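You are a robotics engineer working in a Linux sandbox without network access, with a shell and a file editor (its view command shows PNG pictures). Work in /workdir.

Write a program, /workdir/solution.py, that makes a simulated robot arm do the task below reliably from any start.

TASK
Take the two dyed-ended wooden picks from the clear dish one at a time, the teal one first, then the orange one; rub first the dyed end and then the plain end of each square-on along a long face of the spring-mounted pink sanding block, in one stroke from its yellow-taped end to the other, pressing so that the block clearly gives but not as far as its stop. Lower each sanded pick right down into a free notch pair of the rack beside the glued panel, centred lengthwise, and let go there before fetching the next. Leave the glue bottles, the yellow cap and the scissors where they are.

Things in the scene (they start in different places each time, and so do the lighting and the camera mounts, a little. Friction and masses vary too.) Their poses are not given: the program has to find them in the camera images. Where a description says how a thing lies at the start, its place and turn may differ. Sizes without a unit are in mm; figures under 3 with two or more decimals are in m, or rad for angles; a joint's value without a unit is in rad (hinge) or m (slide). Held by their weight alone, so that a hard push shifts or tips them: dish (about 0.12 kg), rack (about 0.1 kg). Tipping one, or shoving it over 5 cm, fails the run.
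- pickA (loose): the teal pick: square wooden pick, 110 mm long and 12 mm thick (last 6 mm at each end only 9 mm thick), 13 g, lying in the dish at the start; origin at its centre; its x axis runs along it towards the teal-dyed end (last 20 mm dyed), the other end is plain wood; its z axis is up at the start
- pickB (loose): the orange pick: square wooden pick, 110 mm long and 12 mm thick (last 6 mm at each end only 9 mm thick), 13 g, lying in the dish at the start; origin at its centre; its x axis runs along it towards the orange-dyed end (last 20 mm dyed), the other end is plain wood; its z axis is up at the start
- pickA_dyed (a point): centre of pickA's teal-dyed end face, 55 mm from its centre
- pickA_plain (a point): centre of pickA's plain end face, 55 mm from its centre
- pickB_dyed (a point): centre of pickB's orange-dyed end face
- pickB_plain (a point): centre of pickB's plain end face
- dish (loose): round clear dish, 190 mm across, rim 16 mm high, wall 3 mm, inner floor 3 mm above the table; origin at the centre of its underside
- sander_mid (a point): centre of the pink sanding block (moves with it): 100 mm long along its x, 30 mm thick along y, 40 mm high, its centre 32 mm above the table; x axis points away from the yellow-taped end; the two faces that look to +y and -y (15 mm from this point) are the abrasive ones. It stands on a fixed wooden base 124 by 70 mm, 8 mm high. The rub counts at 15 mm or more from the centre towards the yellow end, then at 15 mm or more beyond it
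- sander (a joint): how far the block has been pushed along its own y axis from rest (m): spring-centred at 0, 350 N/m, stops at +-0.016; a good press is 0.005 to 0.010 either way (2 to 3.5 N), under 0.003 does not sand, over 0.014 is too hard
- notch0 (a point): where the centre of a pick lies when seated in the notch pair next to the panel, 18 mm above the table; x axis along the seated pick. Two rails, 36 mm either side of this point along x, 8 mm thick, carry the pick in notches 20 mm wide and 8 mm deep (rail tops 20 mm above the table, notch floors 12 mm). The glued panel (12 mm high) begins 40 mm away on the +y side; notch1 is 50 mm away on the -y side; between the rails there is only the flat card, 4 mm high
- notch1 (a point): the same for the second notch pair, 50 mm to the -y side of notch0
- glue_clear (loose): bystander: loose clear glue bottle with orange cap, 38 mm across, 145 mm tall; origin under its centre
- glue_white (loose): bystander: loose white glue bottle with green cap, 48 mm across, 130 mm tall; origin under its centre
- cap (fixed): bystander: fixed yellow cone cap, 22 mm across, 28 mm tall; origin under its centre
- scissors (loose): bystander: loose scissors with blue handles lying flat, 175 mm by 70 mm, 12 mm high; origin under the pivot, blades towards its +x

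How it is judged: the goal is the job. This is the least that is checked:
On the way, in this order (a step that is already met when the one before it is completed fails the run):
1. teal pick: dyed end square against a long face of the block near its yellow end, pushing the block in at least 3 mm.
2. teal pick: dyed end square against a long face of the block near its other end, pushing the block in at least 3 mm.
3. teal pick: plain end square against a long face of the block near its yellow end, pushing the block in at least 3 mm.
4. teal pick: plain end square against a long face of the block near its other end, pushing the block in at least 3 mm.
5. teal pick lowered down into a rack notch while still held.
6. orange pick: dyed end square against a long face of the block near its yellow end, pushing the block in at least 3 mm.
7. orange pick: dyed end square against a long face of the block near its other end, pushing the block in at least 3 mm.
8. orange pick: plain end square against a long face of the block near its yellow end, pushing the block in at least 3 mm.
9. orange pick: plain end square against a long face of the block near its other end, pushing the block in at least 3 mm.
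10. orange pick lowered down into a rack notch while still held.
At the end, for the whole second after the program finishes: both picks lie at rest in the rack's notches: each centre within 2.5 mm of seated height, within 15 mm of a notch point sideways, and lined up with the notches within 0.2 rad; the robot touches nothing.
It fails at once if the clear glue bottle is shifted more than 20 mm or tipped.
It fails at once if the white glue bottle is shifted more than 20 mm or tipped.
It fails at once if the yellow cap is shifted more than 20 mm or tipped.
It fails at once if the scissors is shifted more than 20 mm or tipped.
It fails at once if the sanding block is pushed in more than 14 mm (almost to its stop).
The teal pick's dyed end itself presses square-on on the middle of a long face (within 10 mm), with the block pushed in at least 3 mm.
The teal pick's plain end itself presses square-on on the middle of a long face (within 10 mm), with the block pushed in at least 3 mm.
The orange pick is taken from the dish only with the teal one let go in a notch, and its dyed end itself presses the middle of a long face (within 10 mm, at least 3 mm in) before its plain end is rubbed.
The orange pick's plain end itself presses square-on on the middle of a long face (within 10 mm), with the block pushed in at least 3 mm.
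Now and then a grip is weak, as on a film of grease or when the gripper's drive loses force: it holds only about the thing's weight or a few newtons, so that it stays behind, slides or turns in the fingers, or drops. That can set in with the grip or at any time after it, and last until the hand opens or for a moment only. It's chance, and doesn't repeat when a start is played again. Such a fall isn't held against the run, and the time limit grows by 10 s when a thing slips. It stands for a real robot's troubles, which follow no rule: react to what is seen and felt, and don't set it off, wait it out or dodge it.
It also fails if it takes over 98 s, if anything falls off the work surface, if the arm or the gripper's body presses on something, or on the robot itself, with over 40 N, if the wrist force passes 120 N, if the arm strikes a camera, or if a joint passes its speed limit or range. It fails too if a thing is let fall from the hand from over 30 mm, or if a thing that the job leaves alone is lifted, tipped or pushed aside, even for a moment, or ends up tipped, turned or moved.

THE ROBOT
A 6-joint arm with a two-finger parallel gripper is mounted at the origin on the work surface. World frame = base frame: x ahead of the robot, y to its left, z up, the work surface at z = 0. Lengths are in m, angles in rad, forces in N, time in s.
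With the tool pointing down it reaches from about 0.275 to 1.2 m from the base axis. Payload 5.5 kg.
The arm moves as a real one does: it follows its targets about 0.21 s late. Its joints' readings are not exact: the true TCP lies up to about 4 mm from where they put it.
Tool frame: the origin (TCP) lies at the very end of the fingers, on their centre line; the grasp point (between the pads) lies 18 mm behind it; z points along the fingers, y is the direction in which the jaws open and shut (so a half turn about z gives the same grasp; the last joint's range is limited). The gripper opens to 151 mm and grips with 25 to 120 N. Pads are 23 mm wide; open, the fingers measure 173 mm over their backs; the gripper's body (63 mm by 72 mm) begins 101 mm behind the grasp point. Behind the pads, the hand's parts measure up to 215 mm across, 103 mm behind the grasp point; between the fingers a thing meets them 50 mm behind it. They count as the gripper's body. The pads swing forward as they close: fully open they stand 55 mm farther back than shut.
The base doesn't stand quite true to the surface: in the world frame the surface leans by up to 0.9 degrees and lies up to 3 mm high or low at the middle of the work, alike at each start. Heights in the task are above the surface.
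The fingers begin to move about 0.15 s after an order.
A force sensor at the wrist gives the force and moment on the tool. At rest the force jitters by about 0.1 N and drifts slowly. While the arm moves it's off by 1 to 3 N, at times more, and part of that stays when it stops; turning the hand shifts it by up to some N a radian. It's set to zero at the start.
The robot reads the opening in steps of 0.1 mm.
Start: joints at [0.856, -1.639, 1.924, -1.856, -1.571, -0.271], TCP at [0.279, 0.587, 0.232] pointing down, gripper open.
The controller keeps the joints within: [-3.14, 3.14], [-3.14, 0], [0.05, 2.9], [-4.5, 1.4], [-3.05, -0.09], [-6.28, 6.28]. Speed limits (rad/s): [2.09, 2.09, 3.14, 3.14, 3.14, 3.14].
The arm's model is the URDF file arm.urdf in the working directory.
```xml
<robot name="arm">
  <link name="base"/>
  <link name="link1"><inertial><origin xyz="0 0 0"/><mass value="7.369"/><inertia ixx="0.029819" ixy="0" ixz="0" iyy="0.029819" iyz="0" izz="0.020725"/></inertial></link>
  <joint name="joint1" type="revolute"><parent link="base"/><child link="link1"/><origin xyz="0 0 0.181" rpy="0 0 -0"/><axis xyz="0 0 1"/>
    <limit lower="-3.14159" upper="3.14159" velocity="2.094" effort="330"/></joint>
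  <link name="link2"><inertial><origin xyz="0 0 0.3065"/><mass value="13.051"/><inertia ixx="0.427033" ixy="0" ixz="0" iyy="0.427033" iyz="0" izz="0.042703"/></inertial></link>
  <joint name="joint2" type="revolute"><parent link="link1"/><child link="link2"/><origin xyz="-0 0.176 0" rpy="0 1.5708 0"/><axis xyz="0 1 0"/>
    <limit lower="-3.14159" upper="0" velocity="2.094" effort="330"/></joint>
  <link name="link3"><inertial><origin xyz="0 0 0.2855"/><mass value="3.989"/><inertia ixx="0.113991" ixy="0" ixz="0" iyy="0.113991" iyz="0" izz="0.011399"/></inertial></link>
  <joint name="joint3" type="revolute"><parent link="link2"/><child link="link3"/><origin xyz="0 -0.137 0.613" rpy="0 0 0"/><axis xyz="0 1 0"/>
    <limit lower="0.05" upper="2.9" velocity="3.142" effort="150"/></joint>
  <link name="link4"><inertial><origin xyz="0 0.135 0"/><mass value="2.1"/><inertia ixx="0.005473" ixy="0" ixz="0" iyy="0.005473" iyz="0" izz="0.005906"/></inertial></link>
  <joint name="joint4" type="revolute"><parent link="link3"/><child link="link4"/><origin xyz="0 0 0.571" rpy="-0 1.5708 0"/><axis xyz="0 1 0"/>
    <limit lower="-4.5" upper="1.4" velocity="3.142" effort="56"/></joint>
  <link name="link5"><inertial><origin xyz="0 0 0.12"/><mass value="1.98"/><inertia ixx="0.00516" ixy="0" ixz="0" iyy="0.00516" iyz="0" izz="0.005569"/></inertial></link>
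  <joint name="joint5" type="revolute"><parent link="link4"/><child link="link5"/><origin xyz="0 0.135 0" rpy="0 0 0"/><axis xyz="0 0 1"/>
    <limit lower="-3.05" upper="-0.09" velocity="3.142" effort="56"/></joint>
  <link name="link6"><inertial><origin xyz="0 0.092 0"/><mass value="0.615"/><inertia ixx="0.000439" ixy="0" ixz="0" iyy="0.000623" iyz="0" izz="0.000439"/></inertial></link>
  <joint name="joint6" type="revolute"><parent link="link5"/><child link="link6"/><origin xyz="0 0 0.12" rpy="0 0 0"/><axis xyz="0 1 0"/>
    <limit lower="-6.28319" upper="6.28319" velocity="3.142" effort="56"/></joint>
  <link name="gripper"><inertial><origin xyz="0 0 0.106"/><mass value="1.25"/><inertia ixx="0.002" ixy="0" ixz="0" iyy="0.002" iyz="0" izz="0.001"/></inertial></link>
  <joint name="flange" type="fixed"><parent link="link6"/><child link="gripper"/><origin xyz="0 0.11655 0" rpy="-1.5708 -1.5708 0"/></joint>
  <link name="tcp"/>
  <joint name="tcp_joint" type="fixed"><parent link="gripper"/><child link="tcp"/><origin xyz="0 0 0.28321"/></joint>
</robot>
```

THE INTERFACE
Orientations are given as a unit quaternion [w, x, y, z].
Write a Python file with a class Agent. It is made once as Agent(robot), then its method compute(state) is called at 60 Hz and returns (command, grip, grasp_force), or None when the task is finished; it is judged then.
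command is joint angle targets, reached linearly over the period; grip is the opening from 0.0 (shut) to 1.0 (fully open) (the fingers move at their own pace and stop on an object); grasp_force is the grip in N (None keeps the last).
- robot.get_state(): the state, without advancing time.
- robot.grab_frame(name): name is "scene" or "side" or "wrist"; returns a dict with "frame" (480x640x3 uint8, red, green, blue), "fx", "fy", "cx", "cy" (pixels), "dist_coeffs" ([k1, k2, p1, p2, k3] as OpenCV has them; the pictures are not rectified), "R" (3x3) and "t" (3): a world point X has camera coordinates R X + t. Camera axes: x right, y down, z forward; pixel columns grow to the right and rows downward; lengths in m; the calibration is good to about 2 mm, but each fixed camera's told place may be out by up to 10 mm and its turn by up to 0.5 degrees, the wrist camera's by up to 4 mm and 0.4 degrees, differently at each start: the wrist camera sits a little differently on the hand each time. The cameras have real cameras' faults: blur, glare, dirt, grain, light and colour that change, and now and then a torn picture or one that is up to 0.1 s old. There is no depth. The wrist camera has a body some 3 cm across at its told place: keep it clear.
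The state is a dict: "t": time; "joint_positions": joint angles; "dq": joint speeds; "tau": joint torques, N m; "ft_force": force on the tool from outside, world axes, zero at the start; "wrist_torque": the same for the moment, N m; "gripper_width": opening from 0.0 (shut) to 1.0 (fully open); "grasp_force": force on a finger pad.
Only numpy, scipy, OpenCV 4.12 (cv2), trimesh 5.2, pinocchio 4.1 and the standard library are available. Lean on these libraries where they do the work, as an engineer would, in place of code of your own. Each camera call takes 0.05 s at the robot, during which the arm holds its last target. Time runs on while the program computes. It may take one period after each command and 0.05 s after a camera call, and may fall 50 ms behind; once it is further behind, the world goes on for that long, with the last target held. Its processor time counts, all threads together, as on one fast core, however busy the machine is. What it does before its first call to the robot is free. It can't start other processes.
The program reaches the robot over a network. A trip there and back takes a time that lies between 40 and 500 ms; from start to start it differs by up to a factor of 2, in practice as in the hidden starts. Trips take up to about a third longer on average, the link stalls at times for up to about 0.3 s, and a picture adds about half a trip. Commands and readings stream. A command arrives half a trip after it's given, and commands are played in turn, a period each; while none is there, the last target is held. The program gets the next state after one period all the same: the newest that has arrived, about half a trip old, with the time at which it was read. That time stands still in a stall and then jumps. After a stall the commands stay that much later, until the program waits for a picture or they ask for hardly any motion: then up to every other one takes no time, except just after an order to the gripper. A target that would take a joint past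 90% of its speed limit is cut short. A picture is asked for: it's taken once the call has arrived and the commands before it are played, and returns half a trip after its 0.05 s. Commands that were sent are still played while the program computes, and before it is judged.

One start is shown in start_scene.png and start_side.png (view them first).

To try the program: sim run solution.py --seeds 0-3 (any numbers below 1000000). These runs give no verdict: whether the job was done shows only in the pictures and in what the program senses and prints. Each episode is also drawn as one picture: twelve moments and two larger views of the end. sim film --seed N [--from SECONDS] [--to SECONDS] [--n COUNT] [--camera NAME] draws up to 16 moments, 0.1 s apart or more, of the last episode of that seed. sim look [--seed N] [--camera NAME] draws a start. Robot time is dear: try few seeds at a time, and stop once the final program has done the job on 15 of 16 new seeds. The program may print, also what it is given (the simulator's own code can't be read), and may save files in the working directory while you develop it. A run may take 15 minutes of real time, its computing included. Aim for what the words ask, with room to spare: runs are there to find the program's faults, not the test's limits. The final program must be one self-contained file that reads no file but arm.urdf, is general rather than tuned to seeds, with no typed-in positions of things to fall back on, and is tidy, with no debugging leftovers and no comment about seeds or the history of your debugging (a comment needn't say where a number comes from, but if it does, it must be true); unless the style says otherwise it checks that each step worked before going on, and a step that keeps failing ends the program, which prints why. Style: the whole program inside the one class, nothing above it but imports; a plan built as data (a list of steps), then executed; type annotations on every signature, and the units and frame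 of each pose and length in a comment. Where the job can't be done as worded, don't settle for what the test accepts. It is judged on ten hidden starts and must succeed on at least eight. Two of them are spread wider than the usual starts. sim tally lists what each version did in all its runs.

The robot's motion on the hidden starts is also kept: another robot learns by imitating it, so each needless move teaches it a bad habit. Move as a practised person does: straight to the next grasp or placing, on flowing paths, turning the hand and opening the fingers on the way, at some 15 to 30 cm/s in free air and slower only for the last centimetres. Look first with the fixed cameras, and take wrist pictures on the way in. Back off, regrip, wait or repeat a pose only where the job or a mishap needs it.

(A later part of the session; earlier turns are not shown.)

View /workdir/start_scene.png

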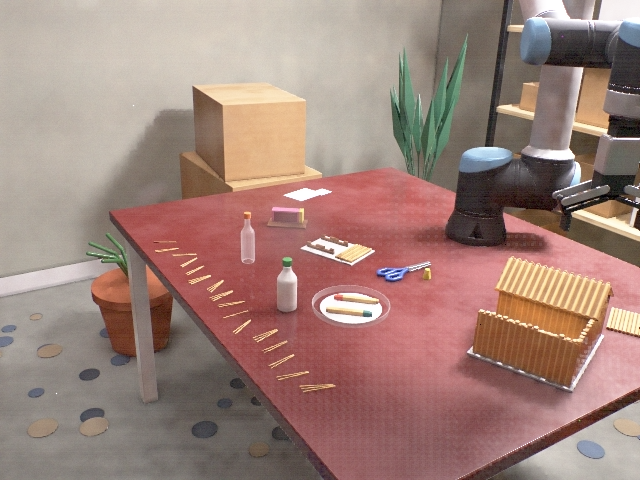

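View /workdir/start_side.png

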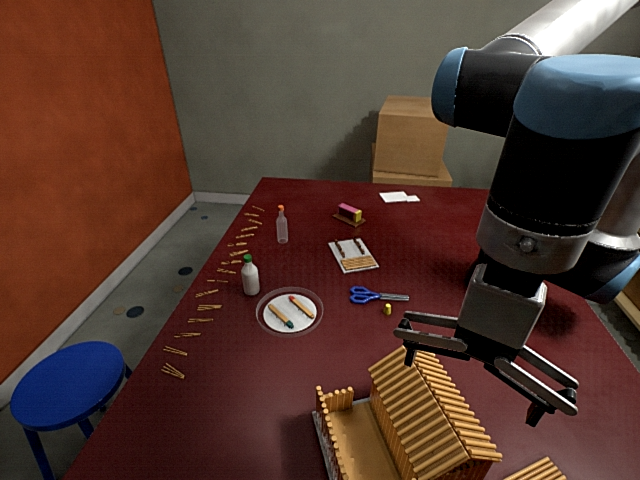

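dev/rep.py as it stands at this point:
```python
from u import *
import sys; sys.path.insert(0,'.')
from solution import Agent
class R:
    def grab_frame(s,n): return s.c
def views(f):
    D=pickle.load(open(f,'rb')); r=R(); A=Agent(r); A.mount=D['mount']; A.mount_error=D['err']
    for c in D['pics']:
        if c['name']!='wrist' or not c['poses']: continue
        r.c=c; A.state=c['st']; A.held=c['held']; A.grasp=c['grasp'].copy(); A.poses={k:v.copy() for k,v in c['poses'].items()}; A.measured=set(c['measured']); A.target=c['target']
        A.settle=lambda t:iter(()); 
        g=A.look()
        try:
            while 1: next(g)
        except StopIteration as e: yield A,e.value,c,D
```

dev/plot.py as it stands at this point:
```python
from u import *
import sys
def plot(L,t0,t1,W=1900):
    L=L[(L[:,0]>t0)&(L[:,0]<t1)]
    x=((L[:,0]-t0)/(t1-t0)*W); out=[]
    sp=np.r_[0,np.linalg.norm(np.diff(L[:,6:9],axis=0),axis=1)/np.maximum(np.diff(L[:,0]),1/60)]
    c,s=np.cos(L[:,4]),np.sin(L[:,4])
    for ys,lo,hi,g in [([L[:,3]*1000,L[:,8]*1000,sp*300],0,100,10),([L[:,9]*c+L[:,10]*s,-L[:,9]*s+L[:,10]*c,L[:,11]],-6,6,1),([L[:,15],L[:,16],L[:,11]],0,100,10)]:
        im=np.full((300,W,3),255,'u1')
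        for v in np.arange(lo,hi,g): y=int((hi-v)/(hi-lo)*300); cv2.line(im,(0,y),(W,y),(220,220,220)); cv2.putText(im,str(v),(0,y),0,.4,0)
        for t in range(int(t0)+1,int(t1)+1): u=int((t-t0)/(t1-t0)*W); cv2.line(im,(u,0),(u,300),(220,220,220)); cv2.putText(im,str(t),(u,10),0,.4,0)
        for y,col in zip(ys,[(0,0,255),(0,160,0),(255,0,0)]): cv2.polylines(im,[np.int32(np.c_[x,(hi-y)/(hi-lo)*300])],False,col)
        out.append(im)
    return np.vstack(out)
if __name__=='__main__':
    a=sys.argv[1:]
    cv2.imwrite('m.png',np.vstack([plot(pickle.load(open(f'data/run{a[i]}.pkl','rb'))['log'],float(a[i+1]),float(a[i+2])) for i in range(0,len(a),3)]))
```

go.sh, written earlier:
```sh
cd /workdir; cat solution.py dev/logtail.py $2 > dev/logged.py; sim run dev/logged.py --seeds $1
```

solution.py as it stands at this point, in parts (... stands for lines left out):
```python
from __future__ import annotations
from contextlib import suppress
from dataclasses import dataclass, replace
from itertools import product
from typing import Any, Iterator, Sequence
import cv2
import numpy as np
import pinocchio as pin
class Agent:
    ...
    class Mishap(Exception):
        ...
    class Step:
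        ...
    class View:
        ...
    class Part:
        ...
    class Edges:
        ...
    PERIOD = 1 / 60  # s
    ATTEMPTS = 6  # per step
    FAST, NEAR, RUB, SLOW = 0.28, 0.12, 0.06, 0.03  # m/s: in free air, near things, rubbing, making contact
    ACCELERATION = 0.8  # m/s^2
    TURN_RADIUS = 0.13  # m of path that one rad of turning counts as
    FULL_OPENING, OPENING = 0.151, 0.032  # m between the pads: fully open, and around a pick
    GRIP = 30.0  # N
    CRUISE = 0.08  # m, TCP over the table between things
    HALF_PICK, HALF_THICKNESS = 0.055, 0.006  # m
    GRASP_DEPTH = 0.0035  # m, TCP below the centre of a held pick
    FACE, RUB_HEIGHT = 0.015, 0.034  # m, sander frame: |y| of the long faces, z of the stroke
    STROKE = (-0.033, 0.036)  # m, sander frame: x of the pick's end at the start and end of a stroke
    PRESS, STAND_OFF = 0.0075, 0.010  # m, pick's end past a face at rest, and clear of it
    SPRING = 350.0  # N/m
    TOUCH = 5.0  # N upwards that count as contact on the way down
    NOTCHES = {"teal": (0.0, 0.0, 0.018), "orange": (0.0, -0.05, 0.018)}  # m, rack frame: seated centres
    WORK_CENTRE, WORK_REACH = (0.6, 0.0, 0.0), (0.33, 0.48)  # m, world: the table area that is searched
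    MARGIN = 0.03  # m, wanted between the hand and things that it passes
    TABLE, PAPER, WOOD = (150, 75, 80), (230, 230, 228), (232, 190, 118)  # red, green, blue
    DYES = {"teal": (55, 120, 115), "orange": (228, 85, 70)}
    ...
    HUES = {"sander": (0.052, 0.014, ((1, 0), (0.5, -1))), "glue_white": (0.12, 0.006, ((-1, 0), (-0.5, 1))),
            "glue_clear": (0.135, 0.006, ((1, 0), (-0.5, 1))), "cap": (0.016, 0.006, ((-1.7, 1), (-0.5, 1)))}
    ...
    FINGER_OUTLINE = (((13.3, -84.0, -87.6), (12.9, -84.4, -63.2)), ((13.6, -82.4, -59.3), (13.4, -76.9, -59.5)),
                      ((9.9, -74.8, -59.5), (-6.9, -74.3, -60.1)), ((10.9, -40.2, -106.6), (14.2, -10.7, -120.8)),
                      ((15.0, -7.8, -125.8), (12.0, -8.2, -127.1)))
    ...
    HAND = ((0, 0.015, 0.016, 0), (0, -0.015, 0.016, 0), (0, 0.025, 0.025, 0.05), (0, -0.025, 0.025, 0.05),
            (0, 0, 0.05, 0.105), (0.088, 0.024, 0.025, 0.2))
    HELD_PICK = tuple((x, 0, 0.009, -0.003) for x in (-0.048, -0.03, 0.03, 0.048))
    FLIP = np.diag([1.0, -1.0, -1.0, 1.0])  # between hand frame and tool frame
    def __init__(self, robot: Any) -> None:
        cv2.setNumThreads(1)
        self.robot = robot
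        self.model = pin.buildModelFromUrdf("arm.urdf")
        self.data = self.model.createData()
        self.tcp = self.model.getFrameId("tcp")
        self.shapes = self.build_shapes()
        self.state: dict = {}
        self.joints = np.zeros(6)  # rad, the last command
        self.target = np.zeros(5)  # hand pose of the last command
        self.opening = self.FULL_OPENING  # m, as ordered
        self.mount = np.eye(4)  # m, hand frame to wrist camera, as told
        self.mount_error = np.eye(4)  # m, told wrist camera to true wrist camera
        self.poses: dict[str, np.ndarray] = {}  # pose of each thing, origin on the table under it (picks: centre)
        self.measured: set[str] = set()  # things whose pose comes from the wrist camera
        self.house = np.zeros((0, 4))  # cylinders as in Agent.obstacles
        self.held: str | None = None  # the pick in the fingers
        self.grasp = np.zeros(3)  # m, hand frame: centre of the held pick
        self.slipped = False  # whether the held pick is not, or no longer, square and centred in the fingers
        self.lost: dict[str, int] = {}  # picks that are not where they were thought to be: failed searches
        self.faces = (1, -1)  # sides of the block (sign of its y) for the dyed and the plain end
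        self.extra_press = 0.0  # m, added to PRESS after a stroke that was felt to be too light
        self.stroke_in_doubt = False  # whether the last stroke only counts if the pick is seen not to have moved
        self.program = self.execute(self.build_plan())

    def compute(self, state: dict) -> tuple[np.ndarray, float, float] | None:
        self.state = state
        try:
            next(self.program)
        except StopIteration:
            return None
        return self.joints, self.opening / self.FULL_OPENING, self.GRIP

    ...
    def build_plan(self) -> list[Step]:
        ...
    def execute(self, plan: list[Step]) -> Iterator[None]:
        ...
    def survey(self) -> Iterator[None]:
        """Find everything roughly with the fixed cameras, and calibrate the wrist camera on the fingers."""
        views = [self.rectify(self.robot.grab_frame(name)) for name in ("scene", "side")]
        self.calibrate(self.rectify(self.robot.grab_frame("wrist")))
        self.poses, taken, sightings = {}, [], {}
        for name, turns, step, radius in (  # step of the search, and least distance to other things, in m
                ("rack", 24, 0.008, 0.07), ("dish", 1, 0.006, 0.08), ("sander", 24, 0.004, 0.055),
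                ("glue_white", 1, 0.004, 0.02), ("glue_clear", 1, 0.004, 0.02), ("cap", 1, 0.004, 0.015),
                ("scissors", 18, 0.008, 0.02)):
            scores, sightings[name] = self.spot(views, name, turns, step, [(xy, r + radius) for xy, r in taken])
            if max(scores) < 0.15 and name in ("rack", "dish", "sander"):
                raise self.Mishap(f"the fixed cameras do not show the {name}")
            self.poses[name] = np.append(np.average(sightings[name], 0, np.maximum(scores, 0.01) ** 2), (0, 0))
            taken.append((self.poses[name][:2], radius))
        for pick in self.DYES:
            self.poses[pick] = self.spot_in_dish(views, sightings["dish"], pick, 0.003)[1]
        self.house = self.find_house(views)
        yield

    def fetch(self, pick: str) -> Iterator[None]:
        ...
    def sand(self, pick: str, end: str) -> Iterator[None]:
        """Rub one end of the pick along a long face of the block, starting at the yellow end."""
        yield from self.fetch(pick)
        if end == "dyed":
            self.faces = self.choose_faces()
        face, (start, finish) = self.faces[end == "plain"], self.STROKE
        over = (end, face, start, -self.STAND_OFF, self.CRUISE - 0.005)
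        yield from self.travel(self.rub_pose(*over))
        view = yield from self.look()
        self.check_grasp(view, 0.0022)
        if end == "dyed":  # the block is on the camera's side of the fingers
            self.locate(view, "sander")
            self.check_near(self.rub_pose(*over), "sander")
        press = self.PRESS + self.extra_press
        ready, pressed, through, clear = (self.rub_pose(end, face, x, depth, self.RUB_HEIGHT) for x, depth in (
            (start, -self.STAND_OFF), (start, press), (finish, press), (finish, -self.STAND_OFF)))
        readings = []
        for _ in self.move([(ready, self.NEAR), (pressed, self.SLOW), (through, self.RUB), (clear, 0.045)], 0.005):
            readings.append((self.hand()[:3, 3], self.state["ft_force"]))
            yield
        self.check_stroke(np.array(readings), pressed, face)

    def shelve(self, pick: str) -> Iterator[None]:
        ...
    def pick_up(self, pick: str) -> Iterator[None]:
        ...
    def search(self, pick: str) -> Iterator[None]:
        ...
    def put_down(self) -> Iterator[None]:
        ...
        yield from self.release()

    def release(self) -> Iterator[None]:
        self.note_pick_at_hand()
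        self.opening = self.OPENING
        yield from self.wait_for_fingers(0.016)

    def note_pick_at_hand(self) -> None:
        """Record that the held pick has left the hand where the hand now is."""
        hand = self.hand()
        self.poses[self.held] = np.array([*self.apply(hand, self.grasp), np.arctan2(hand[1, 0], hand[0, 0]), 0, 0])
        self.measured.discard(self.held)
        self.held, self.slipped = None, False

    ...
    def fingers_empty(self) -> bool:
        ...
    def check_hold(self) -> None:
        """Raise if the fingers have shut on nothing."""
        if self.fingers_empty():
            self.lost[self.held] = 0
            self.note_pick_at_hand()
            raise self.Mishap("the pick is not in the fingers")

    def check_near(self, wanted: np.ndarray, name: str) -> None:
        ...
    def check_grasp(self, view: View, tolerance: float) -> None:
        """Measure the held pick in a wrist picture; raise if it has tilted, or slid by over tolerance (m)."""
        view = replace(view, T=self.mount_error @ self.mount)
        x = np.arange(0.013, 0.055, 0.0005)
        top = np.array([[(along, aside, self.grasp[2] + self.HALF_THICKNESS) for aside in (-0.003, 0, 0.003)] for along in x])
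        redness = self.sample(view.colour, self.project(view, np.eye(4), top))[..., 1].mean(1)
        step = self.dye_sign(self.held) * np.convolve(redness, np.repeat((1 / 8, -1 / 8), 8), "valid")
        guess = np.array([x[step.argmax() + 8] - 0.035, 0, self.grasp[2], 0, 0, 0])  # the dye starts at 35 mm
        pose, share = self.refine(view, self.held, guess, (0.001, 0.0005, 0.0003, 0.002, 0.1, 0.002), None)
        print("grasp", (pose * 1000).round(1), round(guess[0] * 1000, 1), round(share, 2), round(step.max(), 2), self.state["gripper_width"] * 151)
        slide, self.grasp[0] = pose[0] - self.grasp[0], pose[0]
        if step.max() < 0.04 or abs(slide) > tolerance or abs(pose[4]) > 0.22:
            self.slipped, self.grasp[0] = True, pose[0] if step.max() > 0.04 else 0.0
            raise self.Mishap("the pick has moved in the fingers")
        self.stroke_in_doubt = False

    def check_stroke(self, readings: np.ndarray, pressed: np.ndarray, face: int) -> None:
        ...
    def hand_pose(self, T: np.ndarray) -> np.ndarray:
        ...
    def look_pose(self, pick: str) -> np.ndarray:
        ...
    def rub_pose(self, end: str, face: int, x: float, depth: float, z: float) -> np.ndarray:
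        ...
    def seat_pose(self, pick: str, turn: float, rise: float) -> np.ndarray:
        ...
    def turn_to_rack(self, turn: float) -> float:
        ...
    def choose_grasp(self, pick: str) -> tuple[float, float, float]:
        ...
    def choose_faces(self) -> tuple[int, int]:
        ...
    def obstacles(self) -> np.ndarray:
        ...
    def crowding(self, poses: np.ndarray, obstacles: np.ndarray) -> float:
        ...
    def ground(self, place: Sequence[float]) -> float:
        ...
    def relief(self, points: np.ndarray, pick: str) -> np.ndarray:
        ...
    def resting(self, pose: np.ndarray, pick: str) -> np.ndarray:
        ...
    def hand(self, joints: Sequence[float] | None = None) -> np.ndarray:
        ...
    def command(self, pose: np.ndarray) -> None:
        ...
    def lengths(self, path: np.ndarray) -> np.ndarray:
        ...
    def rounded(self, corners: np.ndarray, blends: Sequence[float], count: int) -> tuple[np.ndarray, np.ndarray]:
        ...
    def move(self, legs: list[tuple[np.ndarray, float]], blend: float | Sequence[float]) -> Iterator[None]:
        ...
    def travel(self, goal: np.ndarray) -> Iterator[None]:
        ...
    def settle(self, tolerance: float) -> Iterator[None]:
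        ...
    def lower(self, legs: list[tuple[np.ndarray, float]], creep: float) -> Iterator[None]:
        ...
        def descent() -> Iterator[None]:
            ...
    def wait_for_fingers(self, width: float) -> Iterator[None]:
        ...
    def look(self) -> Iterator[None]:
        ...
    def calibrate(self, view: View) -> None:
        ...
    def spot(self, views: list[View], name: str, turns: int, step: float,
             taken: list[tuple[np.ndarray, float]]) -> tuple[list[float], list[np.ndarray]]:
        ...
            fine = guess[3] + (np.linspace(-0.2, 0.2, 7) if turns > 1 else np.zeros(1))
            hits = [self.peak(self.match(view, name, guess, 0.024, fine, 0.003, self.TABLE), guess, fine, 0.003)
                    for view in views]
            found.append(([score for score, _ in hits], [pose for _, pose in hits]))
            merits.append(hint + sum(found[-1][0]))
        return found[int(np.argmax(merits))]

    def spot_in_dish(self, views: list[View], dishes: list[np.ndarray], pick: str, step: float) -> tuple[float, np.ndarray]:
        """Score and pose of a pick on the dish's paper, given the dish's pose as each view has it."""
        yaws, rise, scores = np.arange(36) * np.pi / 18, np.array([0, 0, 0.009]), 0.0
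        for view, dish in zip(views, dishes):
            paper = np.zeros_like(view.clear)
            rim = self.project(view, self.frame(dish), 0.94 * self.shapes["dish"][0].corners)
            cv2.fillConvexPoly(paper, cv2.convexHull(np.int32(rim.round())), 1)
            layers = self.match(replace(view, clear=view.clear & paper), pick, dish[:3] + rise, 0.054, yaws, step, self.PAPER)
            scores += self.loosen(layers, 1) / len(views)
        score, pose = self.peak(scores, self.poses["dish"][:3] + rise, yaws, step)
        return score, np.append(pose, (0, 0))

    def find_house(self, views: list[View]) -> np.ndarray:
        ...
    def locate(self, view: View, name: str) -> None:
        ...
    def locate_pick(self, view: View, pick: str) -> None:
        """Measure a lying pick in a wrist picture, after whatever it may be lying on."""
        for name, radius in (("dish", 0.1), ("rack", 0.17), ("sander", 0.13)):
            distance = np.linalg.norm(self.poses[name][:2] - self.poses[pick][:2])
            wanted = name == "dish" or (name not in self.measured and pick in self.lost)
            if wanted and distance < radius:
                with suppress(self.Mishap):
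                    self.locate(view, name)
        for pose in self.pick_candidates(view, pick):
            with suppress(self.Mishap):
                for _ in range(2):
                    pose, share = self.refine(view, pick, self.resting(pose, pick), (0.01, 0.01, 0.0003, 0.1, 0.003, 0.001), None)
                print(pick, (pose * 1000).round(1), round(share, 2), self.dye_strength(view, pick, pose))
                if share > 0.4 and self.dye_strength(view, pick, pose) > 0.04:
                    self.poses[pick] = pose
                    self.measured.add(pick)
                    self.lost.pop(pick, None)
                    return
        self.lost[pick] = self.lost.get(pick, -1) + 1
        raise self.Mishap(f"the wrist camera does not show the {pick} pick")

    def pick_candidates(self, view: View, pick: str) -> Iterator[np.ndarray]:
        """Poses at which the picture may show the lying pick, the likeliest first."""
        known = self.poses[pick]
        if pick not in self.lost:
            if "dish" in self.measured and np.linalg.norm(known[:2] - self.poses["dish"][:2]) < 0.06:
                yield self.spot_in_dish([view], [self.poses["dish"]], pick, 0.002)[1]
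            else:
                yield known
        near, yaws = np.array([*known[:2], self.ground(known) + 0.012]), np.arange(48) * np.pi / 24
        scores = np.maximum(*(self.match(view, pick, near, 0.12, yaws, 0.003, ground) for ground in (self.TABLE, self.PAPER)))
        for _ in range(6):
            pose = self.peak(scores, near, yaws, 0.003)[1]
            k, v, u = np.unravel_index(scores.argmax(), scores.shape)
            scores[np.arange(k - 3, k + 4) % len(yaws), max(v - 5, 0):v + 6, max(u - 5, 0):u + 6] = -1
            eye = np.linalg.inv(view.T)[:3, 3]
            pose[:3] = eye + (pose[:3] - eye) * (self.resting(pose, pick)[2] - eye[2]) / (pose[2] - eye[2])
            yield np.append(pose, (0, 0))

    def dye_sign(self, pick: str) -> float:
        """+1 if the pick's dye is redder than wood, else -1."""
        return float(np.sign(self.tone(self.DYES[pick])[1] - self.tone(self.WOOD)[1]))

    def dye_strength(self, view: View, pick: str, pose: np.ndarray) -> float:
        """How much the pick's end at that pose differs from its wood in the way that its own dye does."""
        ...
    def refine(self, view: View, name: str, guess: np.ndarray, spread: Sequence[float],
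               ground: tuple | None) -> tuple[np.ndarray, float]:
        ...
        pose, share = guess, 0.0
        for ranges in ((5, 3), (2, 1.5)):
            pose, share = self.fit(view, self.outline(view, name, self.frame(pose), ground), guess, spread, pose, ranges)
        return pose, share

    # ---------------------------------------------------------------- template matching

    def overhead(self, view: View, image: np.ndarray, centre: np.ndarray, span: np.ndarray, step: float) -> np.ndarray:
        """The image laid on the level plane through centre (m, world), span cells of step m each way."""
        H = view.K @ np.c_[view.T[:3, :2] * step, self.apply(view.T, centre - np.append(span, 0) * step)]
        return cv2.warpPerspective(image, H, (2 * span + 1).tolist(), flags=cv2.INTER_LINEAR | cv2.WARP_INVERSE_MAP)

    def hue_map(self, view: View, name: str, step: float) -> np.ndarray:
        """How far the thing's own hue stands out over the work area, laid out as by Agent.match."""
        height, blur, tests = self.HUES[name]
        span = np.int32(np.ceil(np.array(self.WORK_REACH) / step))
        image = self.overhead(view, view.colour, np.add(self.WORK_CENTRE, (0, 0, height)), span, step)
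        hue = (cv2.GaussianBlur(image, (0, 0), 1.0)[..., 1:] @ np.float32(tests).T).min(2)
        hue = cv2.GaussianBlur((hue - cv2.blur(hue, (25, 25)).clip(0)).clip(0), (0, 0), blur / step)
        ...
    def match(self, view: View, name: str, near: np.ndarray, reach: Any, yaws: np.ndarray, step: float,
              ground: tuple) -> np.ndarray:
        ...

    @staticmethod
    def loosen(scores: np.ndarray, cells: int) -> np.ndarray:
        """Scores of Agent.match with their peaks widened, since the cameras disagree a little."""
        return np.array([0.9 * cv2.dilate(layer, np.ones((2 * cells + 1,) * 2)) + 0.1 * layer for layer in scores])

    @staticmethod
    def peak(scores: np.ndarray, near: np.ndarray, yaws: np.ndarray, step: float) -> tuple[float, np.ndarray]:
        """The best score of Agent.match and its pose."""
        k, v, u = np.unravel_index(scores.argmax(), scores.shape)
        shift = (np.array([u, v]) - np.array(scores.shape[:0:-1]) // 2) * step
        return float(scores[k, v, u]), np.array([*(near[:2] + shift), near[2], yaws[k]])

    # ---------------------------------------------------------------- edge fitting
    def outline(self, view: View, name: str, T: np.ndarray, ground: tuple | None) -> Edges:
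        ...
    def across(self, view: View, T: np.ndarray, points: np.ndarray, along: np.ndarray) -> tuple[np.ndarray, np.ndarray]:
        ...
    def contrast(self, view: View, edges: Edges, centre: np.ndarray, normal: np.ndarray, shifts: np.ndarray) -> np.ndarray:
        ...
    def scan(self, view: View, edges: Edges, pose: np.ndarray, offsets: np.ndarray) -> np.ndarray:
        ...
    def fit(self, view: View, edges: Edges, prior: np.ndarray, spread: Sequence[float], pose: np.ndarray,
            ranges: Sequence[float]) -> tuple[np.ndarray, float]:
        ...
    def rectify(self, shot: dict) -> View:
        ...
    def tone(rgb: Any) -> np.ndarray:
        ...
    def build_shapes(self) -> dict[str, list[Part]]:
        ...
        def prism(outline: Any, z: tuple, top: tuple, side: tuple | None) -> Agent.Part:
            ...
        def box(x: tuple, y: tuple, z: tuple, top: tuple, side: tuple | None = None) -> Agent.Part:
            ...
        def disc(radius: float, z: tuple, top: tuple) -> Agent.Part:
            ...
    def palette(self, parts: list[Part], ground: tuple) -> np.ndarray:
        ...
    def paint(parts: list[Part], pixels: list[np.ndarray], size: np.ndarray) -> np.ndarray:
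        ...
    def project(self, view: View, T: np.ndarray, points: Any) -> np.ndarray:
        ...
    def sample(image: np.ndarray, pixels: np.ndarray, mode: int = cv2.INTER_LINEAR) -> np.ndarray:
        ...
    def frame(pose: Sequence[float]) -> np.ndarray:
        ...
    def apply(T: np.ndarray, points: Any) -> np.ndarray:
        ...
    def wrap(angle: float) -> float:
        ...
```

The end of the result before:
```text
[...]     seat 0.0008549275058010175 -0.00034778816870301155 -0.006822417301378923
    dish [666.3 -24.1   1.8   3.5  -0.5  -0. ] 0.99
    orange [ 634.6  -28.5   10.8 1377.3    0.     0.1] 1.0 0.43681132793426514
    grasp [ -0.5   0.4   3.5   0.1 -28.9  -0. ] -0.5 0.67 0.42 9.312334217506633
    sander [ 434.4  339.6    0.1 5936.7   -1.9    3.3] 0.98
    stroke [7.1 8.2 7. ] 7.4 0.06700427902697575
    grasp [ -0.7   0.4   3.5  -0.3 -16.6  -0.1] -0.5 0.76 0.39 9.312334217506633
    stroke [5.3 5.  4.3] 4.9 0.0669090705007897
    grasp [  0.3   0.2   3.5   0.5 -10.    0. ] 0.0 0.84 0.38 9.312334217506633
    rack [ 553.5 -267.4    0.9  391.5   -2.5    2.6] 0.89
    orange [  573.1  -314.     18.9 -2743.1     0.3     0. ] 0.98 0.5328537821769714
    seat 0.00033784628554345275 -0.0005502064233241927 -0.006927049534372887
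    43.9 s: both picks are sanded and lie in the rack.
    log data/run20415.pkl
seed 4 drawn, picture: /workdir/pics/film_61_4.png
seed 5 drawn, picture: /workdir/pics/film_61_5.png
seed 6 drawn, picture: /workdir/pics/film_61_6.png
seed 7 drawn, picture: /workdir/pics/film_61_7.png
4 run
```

```bash
cd /workdir; cat > dev/t7.py <<'E'
from rep import *
rows={0:[],1:[]}
for f in sys.argv[1:]:
    D=pickle.load(open(f'data/run{f}.pkl','rb')); L=D['log']; S=Agent.frame(D['poses']['sander'])
    loc=(L[:,6:9]-S[:3,3])@S[:3,:3]; F=L[:,9:12]@S[:3,:3]
    low=(loc[:,2]<.05)&(np.abs(loc[:,1])<.09)&(np.abs(loc[:,0])<.05)
    idx=np.split(np.where(low)[0],np.where(np.diff(np.where(low)[0])>1)[0]+1)
    for j in idx:
        face=np.sign(loc[j[0],1]); d=np.abs(loc[j,1]); d=d[len(d)//2]-d+.0075
        end=int(np.sin(L[j[0],4]-D['poses']['sander'][3])*face>0)
        f_=F[j,1]*face; x=loc[j,0]
        pre=f_[(d<-.003)&(x<0)].mean(); post=f_[(d<-.003)&(x>0)].mean(); mid=f_[d>.0065].mean()
        still=F[j[0]-25:j[0]-20,1].mean()*face
        print(f,end,face,np.round(np.array([still,pre,mid,post]),2),round((mid-(pre+post)/2)/.35,1))
        k=len(d)//2; g=np.arange(-9,8.)/1000
        rows[end].append(np.r_[np.interp(g,np.maximum.accumulate(d[:k]),f_[:k]),np.interp(g,np.maximum.accumulate(d[k:][::-1]),f_[k:][::-1])[::-1]]-pre)
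for e in rows: print(np.mean(rows[e],0).round(1).reshape(2,-1))
E
python dev/t7.py 20412 20413 20414 20415; python dev/plot.py 20412 5 21 20413 5 14
```

View /workdir/m.png

```text
20412 0 -1.0 [ 0.14  0.12  2.54 -0.01] 7.1
20412 1 1.0 [ 0.34  0.45  1.99 -0.19] 5.3
20412 0 1.0 [0.67 0.9  3.24 1.1 ] 6.4
20412 1 -1.0 [-0.43 -0.46  1.26 -0.43] 4.9
20413 0 1.0 [-0.81 -0.28  2.08 -0.73] 7.4
20413 1 -1.0 [0.43 0.42 2.46 0.61] 5.6
20413 0 -1.0 [-0.74  0.01  2.38 -0.14] 7.0
20413 1 1.0 [0.84 0.44 2.19 0.3 ] 5.2
20414 0 1.0 [-0.19 -0.4   2.65 -0.25] 8.5
20414 1 -1.0 [0.68 0.43 2.58 0.62] 5.9
20414 0 -1.0 [-0.08  0.28  3.27 -0.14] 9.1
20414 1 1.0 [-0.13  0.04  1.85 -0.32] 5.7
20415 0 1.0 [-0.33 -0.15  2.34 -0.79] 8.0
20415 1 -1.0 [0.59 0.8  2.64 0.21] 6.1
20415 0 1.0 [-0.52 -0.26  2.24 -0.45] 7.4
20415 1 -1.0 [0.62 0.93 2.41 0.2 ] 5.3
[[ 0.1 -0.  -0.  -0.1 -0.2 -0.1  0.1  0.   0.1  0.3  0.8  1.   1.2  1.6  1.8  2.1  2.3]
 [ 2.   1.8  1.5  1.1  0.7  0.5  0.  -0.1 -0.4 -0.5 -0.5 -0.5 -0.2 -0.  -0.1 -0.3  0.3]]
[[-0.1  0.  -0.2 -0.1 -0.2 -0.  -0.   0.   0.  -0.2  0.   0.2  0.6  0.6  1.3  1.5  1.8]
 [ 1.3  1.   1.1  0.5  0.1 -0.2 -0.3 -0.3 -0.4 -0.5 -0.4 -0.2  0.  -0.1  0.  -0.2 -0.2]]
```

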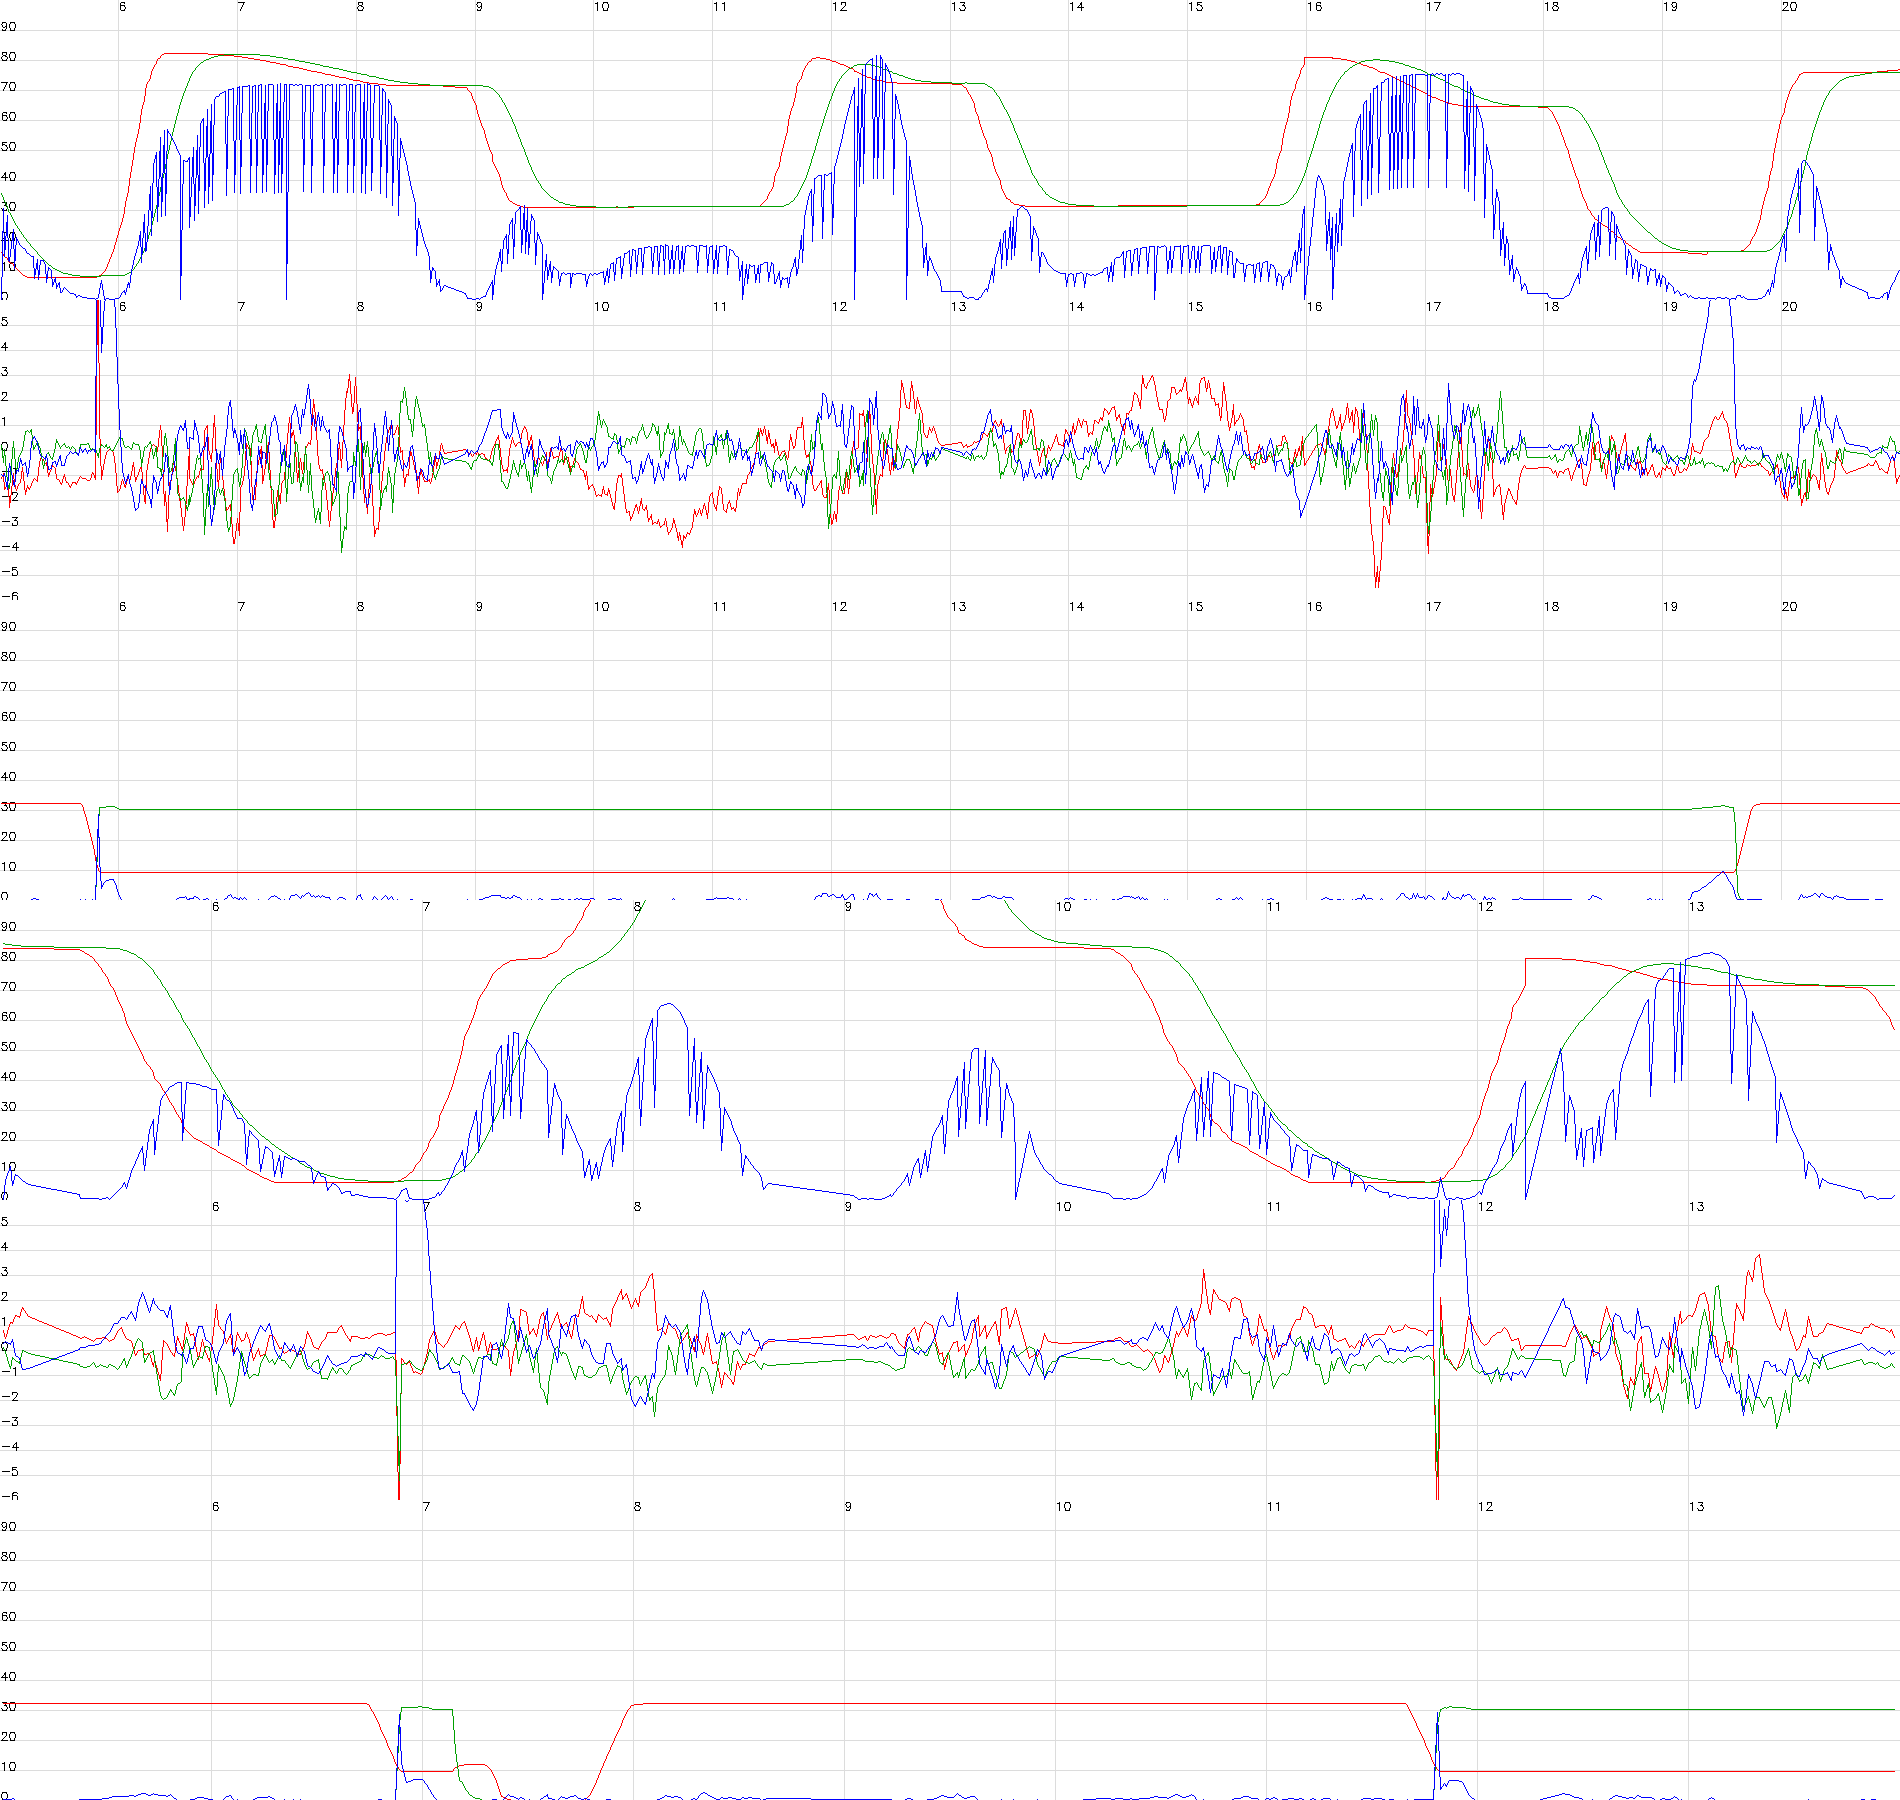

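```bash
cd /workdir; python - <<'E'
s=open('solution.py').read()
def R(a,b):
    global s
    assert s.count(a)==1,a
    s=s.replace(a,b)
R("""        self.state = state
        try:""","""        self.state = state
        if state["gripper_width"] * self.FULL_OPENING > 0.007:
            self.last_held = self.hand()
        try:""")
R("        self.slipped = False  #","        self.last_held = np.eye(4)  # m, world: the hand frame when the fingers were last apart\n        self.slipped = False  #")
R('''        """Record that the held pick has left the hand where the hand now is."""
        hand = self.hand()
        self.poses[self.held] = np.array([*self.apply(hand, self.grasp), np.arctan2(hand[1, 0], hand[0, 0]), 0, 0])
''','''        """Record that the pick has left the fingers, and expect it under the place where it did."""
        hand = self.last_held
        pose = np.array([*self.apply(hand, self.grasp), np.arctan2(hand[1, 0], hand[0, 0])])
        self.poses[self.held] = self.resting(pose, self.held)
''')
s=s.replace("note_pick_at_hand","note_pick_left")
R("            self.lost[self.held] = 0\n","")
R("""        for name, radius in (("dish", 0.1), ("rack", 0.17), ("sander", 0.13)):
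            distance = np.linalg.norm(self.poses[name][:2] - self.poses[pick][:2])
            wanted = name == "dish" or (name not in self.measured and pick in self.lost)
            if wanted and distance < radius:
                with suppress(self.Mishap):
                    self.locate(view, name)
""","""        if self.in_dish(pick):
            self.locate(view, "dish")
        else:
            for name in {"rack", "sander"} - self.measured:
                if np.linalg.norm(self.poses[name][:2] - self.poses[pick][:2]) < 0.14:
                    with suppress(self.Mishap):
                        self.locate(view, name)
""")
R("""            if "dish" in self.measured and np.linalg.norm(known[:2] - self.poses["dish"][:2]) < 0.06:
                yield self.spot_in_dish([view], [self.poses["dish"]], pick, 0.002)[1]
            else:
                yield known
""","""            yield self.spot_in_dish([view], [self.poses["dish"]], pick, 0.002) if self.in_dish(pick) else known
""")
R("    def dye_sign(",'''    def in_dish(self, pick: str) -> bool:
        return bool(np.linalg.norm(self.poses[pick][:2] - self.poses["dish"][:2]) < 0.08)

    def dye_sign(''')
R("pick, 0.003)[1]","pick, 0.003)")
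R('''step: float) -> tuple[float, np.ndarray]:
        """Score and pose of a pick''','''step: float) -> np.ndarray:
        """Pose of a pick''')
R("""        score, pose = self.peak(scores, self.poses["dish"][:3] + rise, yaws, step)
        return score, np.append(pose, (0, 0))""","""        return np.append(self.peak(scores, self.poses["dish"][:3] + rise, yaws, step)[1], (0, 0))""")
R("""        self.stroke_in_doubt = False

""","""        self.stroke_in_doubt = False

""")
R("""        self.check_grasp(view, 0.0022)
""","""        self.check_grasp(view, 0.0022)
        if self.state["grasp_force"] < self.GRIP / 3:
            self.slipped = True
            raise self.Mishap("the grip has gone too weak to press with")
""")
open('solution.py','w').write(s)
E
cat > dev/hold.py <<'E'
_B=Agent
class Agent(_B):
    def build_plan(s):
        s.shapes['block']=s.shapes['sander'][1:]
        return [s.Step('survey'),s.Step('fetch',('teal',)),s.Step('probe')]
    def probe(s):
        f=s.choose_faces()[0]
        for k,(end,face) in enumerate([('dyed',f),('plain',f),('plain',-f)]):
            yield from s.travel(s.rub_pose(end,face,-.033,-.01,.075)); v=yield from s.look(); s.check_grasp(v,.01)
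            if k==0: s.locate(v,'sander')
            P=s.poses['sander']; 
            p,q=s.refine(v,'sander',P,(.003,.003,.0002,.001,.0005,.0005),s.TABLE)
            off=(s.frame(P)[:3,:3].T@(p[:3]-P[:3]))[1]*face
            x=-.033 if end=='dyed' or face*1>0 else .033
            best=None
            for x in ([0.] if end=='dyed' else [-.03,.03]):
                h=s.frame(s.rub_pose(end,face,x,0,.034)); 
                if end=='dyed' or s.apply(np.linalg.inv(h),P[:3])[1]<0: break
            res=[]
            for d in (-.004,.0075,-.004):
                yield from s.move([(s.rub_pose(end,face,x,d,.034),.1 if not res else .03)],0)
                yield from s.settle(.0003)
                F=[]
                for i in range(10): F.append(s.state['ft_force']@s.frame(P)[:3,1]*face); yield
                v=yield from s.look(); g=P.copy(); g[:3]-=s.frame(P)[:3,1]*face*max(d,0)
                p,q=s.refine(v,'block',g,(.003,.003,.0002,.001,.0005,.0005),(200,140,88))
                res.append((-(s.frame(P)[:3,:3].T@(p[:3]-P[:3]))[1]*face*1000,np.mean(F)/.35,q))
            r=np.array(res); print('HOLD',end,'turn' if k==1 else '','seen %.1f felt %.1f'%tuple((r[1]-(r[0]+r[2])/2)[:2]),'q',r[:,2].round(2),'block nearer by %.1f'%(off*1000))
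E
bash dev/go.sh 0-3 dev/hold.py | grep -e HOLD -e ran -e Error -e stopped -e ' s, '
```

```text
seed 0: ran (30.86 s, 1.08 s of it while the program computed)
    HOLD dyed  seen 7.9 felt 8.9 q [0.88 0.85 0.88] block nearer by -0.0
    HOLD plain turn seen 8.4 felt 9.4 q [0.84 0.88 0.85] block nearer by 3.2
    HOLD plain  seen 6.5 felt 5.9 q [0.6  0.64 0.68] block nearer by 0.8
seed 1: ran (93.19 s, 0.96 s of it while the program computed)
    HOLD dyed  seen 7.3 felt 7.5 q [0.97 0.98 0.98] block nearer by 0.0
    17.1 s, probe: too little of the sander is in view
    HOLD dyed  seen 7.5 felt 7.6 q [1.   1.   0.99] block nearer by 0.0
    HOLD plain turn seen 7.2 felt 7.9 q [0.96 0.97 0.9 ] block nearer by -0.1
    32.1 s, probe: too little of the sander is in view
    HOLD dyed  seen 7.5 felt 7.9 q [0.99 1.   0.99] block nearer by 0.0
    HOLD plain turn seen 7.2 felt 6.8 q [0.88 0.95 0.88] block nearer by -0.5
    47.0 s, probe: too little of the sander is in view
    HOLD dyed  seen 7.5 felt 9.3 q [1.   1.   0.99] block nearer by 0.0
    HOLD plain turn seen 7.1 felt 8.8 q [0.91 0.93 0.93] block nearer by -0.4
    61.8 s, probe: too little of the sander is in view
    HOLD dyed  seen 7.5 felt 7.3 q [0.99 1.   0.99] block nearer by 0.0
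    HOLD plain turn seen 7.2 felt 7.9 q [0.9  0.95 0.95] block nearer by -0.5
    76.7 s, probe: too little of the sander is in view
    HOLD dyed  seen 7.5 felt 8.3 q [0.99 1.   0.99] block nearer by 0.0
    HOLD plain turn seen 7.1 felt 7.1 q [0.84 0.95 0.97] block nearer by -0.4
    91.7 s, probe: too little of the sander is in view
seed 2: ran (27.89 s, 1.02 s of it while the program computed)
    HOLD dyed  seen 8.8 felt 9.1 q [0.92 0.9  0.92] block nearer by 0.0
    HOLD plain turn seen 8.4 felt 8.4 q [0.85 0.89 0.81] block nearer by 0.7
    HOLD plain  seen 5.0 felt 5.2 q [0.66 0.59 0.64] block nearer by -1.7
seed 3: ran (98.16 s, 1.04 s of it while the program computed)
    HOLD dyed  seen 7.3 felt 7.7 q [0.99 0.98 0.98] block nearer by -0.0
    17.0 s, probe: too little of the sander is in view
    HOLD dyed  seen 8.1 felt 7.4 q [0.96 0.97 0.96] block nearer by -0.0
    HOLD plain turn seen 9.2 felt 9.3 q [0.85 0.69 0.85] block nearer by 1.6
    32.7 s, probe: too little of the sander is in view
    HOLD dyed  seen 8.3 felt 9.6 q [0.97 0.97 0.97] block nearer by 0.0
    HOLD plain turn seen 9.3 felt 9.7 q [0.87 0.74 0.85] block nearer by 2.1
    48.5 s, probe: too little of the sander is in view
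    HOLD dyed  seen 8.2 felt 7.8 q [0.97 0.97 0.97] block nearer by -0.0
    HOLD plain turn seen 9.3 felt 9.8 q [0.85 0.72 0.87] block nearer by 2.0
    64.3 s, probe: too little of the sander is in view
    HOLD dyed  seen 8.3 felt 9.1 q [0.97 0.97 0.96] block nearer by 0.0
    HOLD plain turn seen 9.2 felt 9.6 q [0.85 0.72 0.85] block nearer by 1.8
    80.3 s, probe: too little of the sander is in view
    HOLD dyed  seen 8.2 felt 7.8 q [0.96 0.97 0.96] block nearer by -0.0
    HOLD plain turn seen 9.3 felt 9.5 q [0.85 0.72 0.83] block nearer by 2.2
    96.6 s, probe: too little of the sander is in view
```

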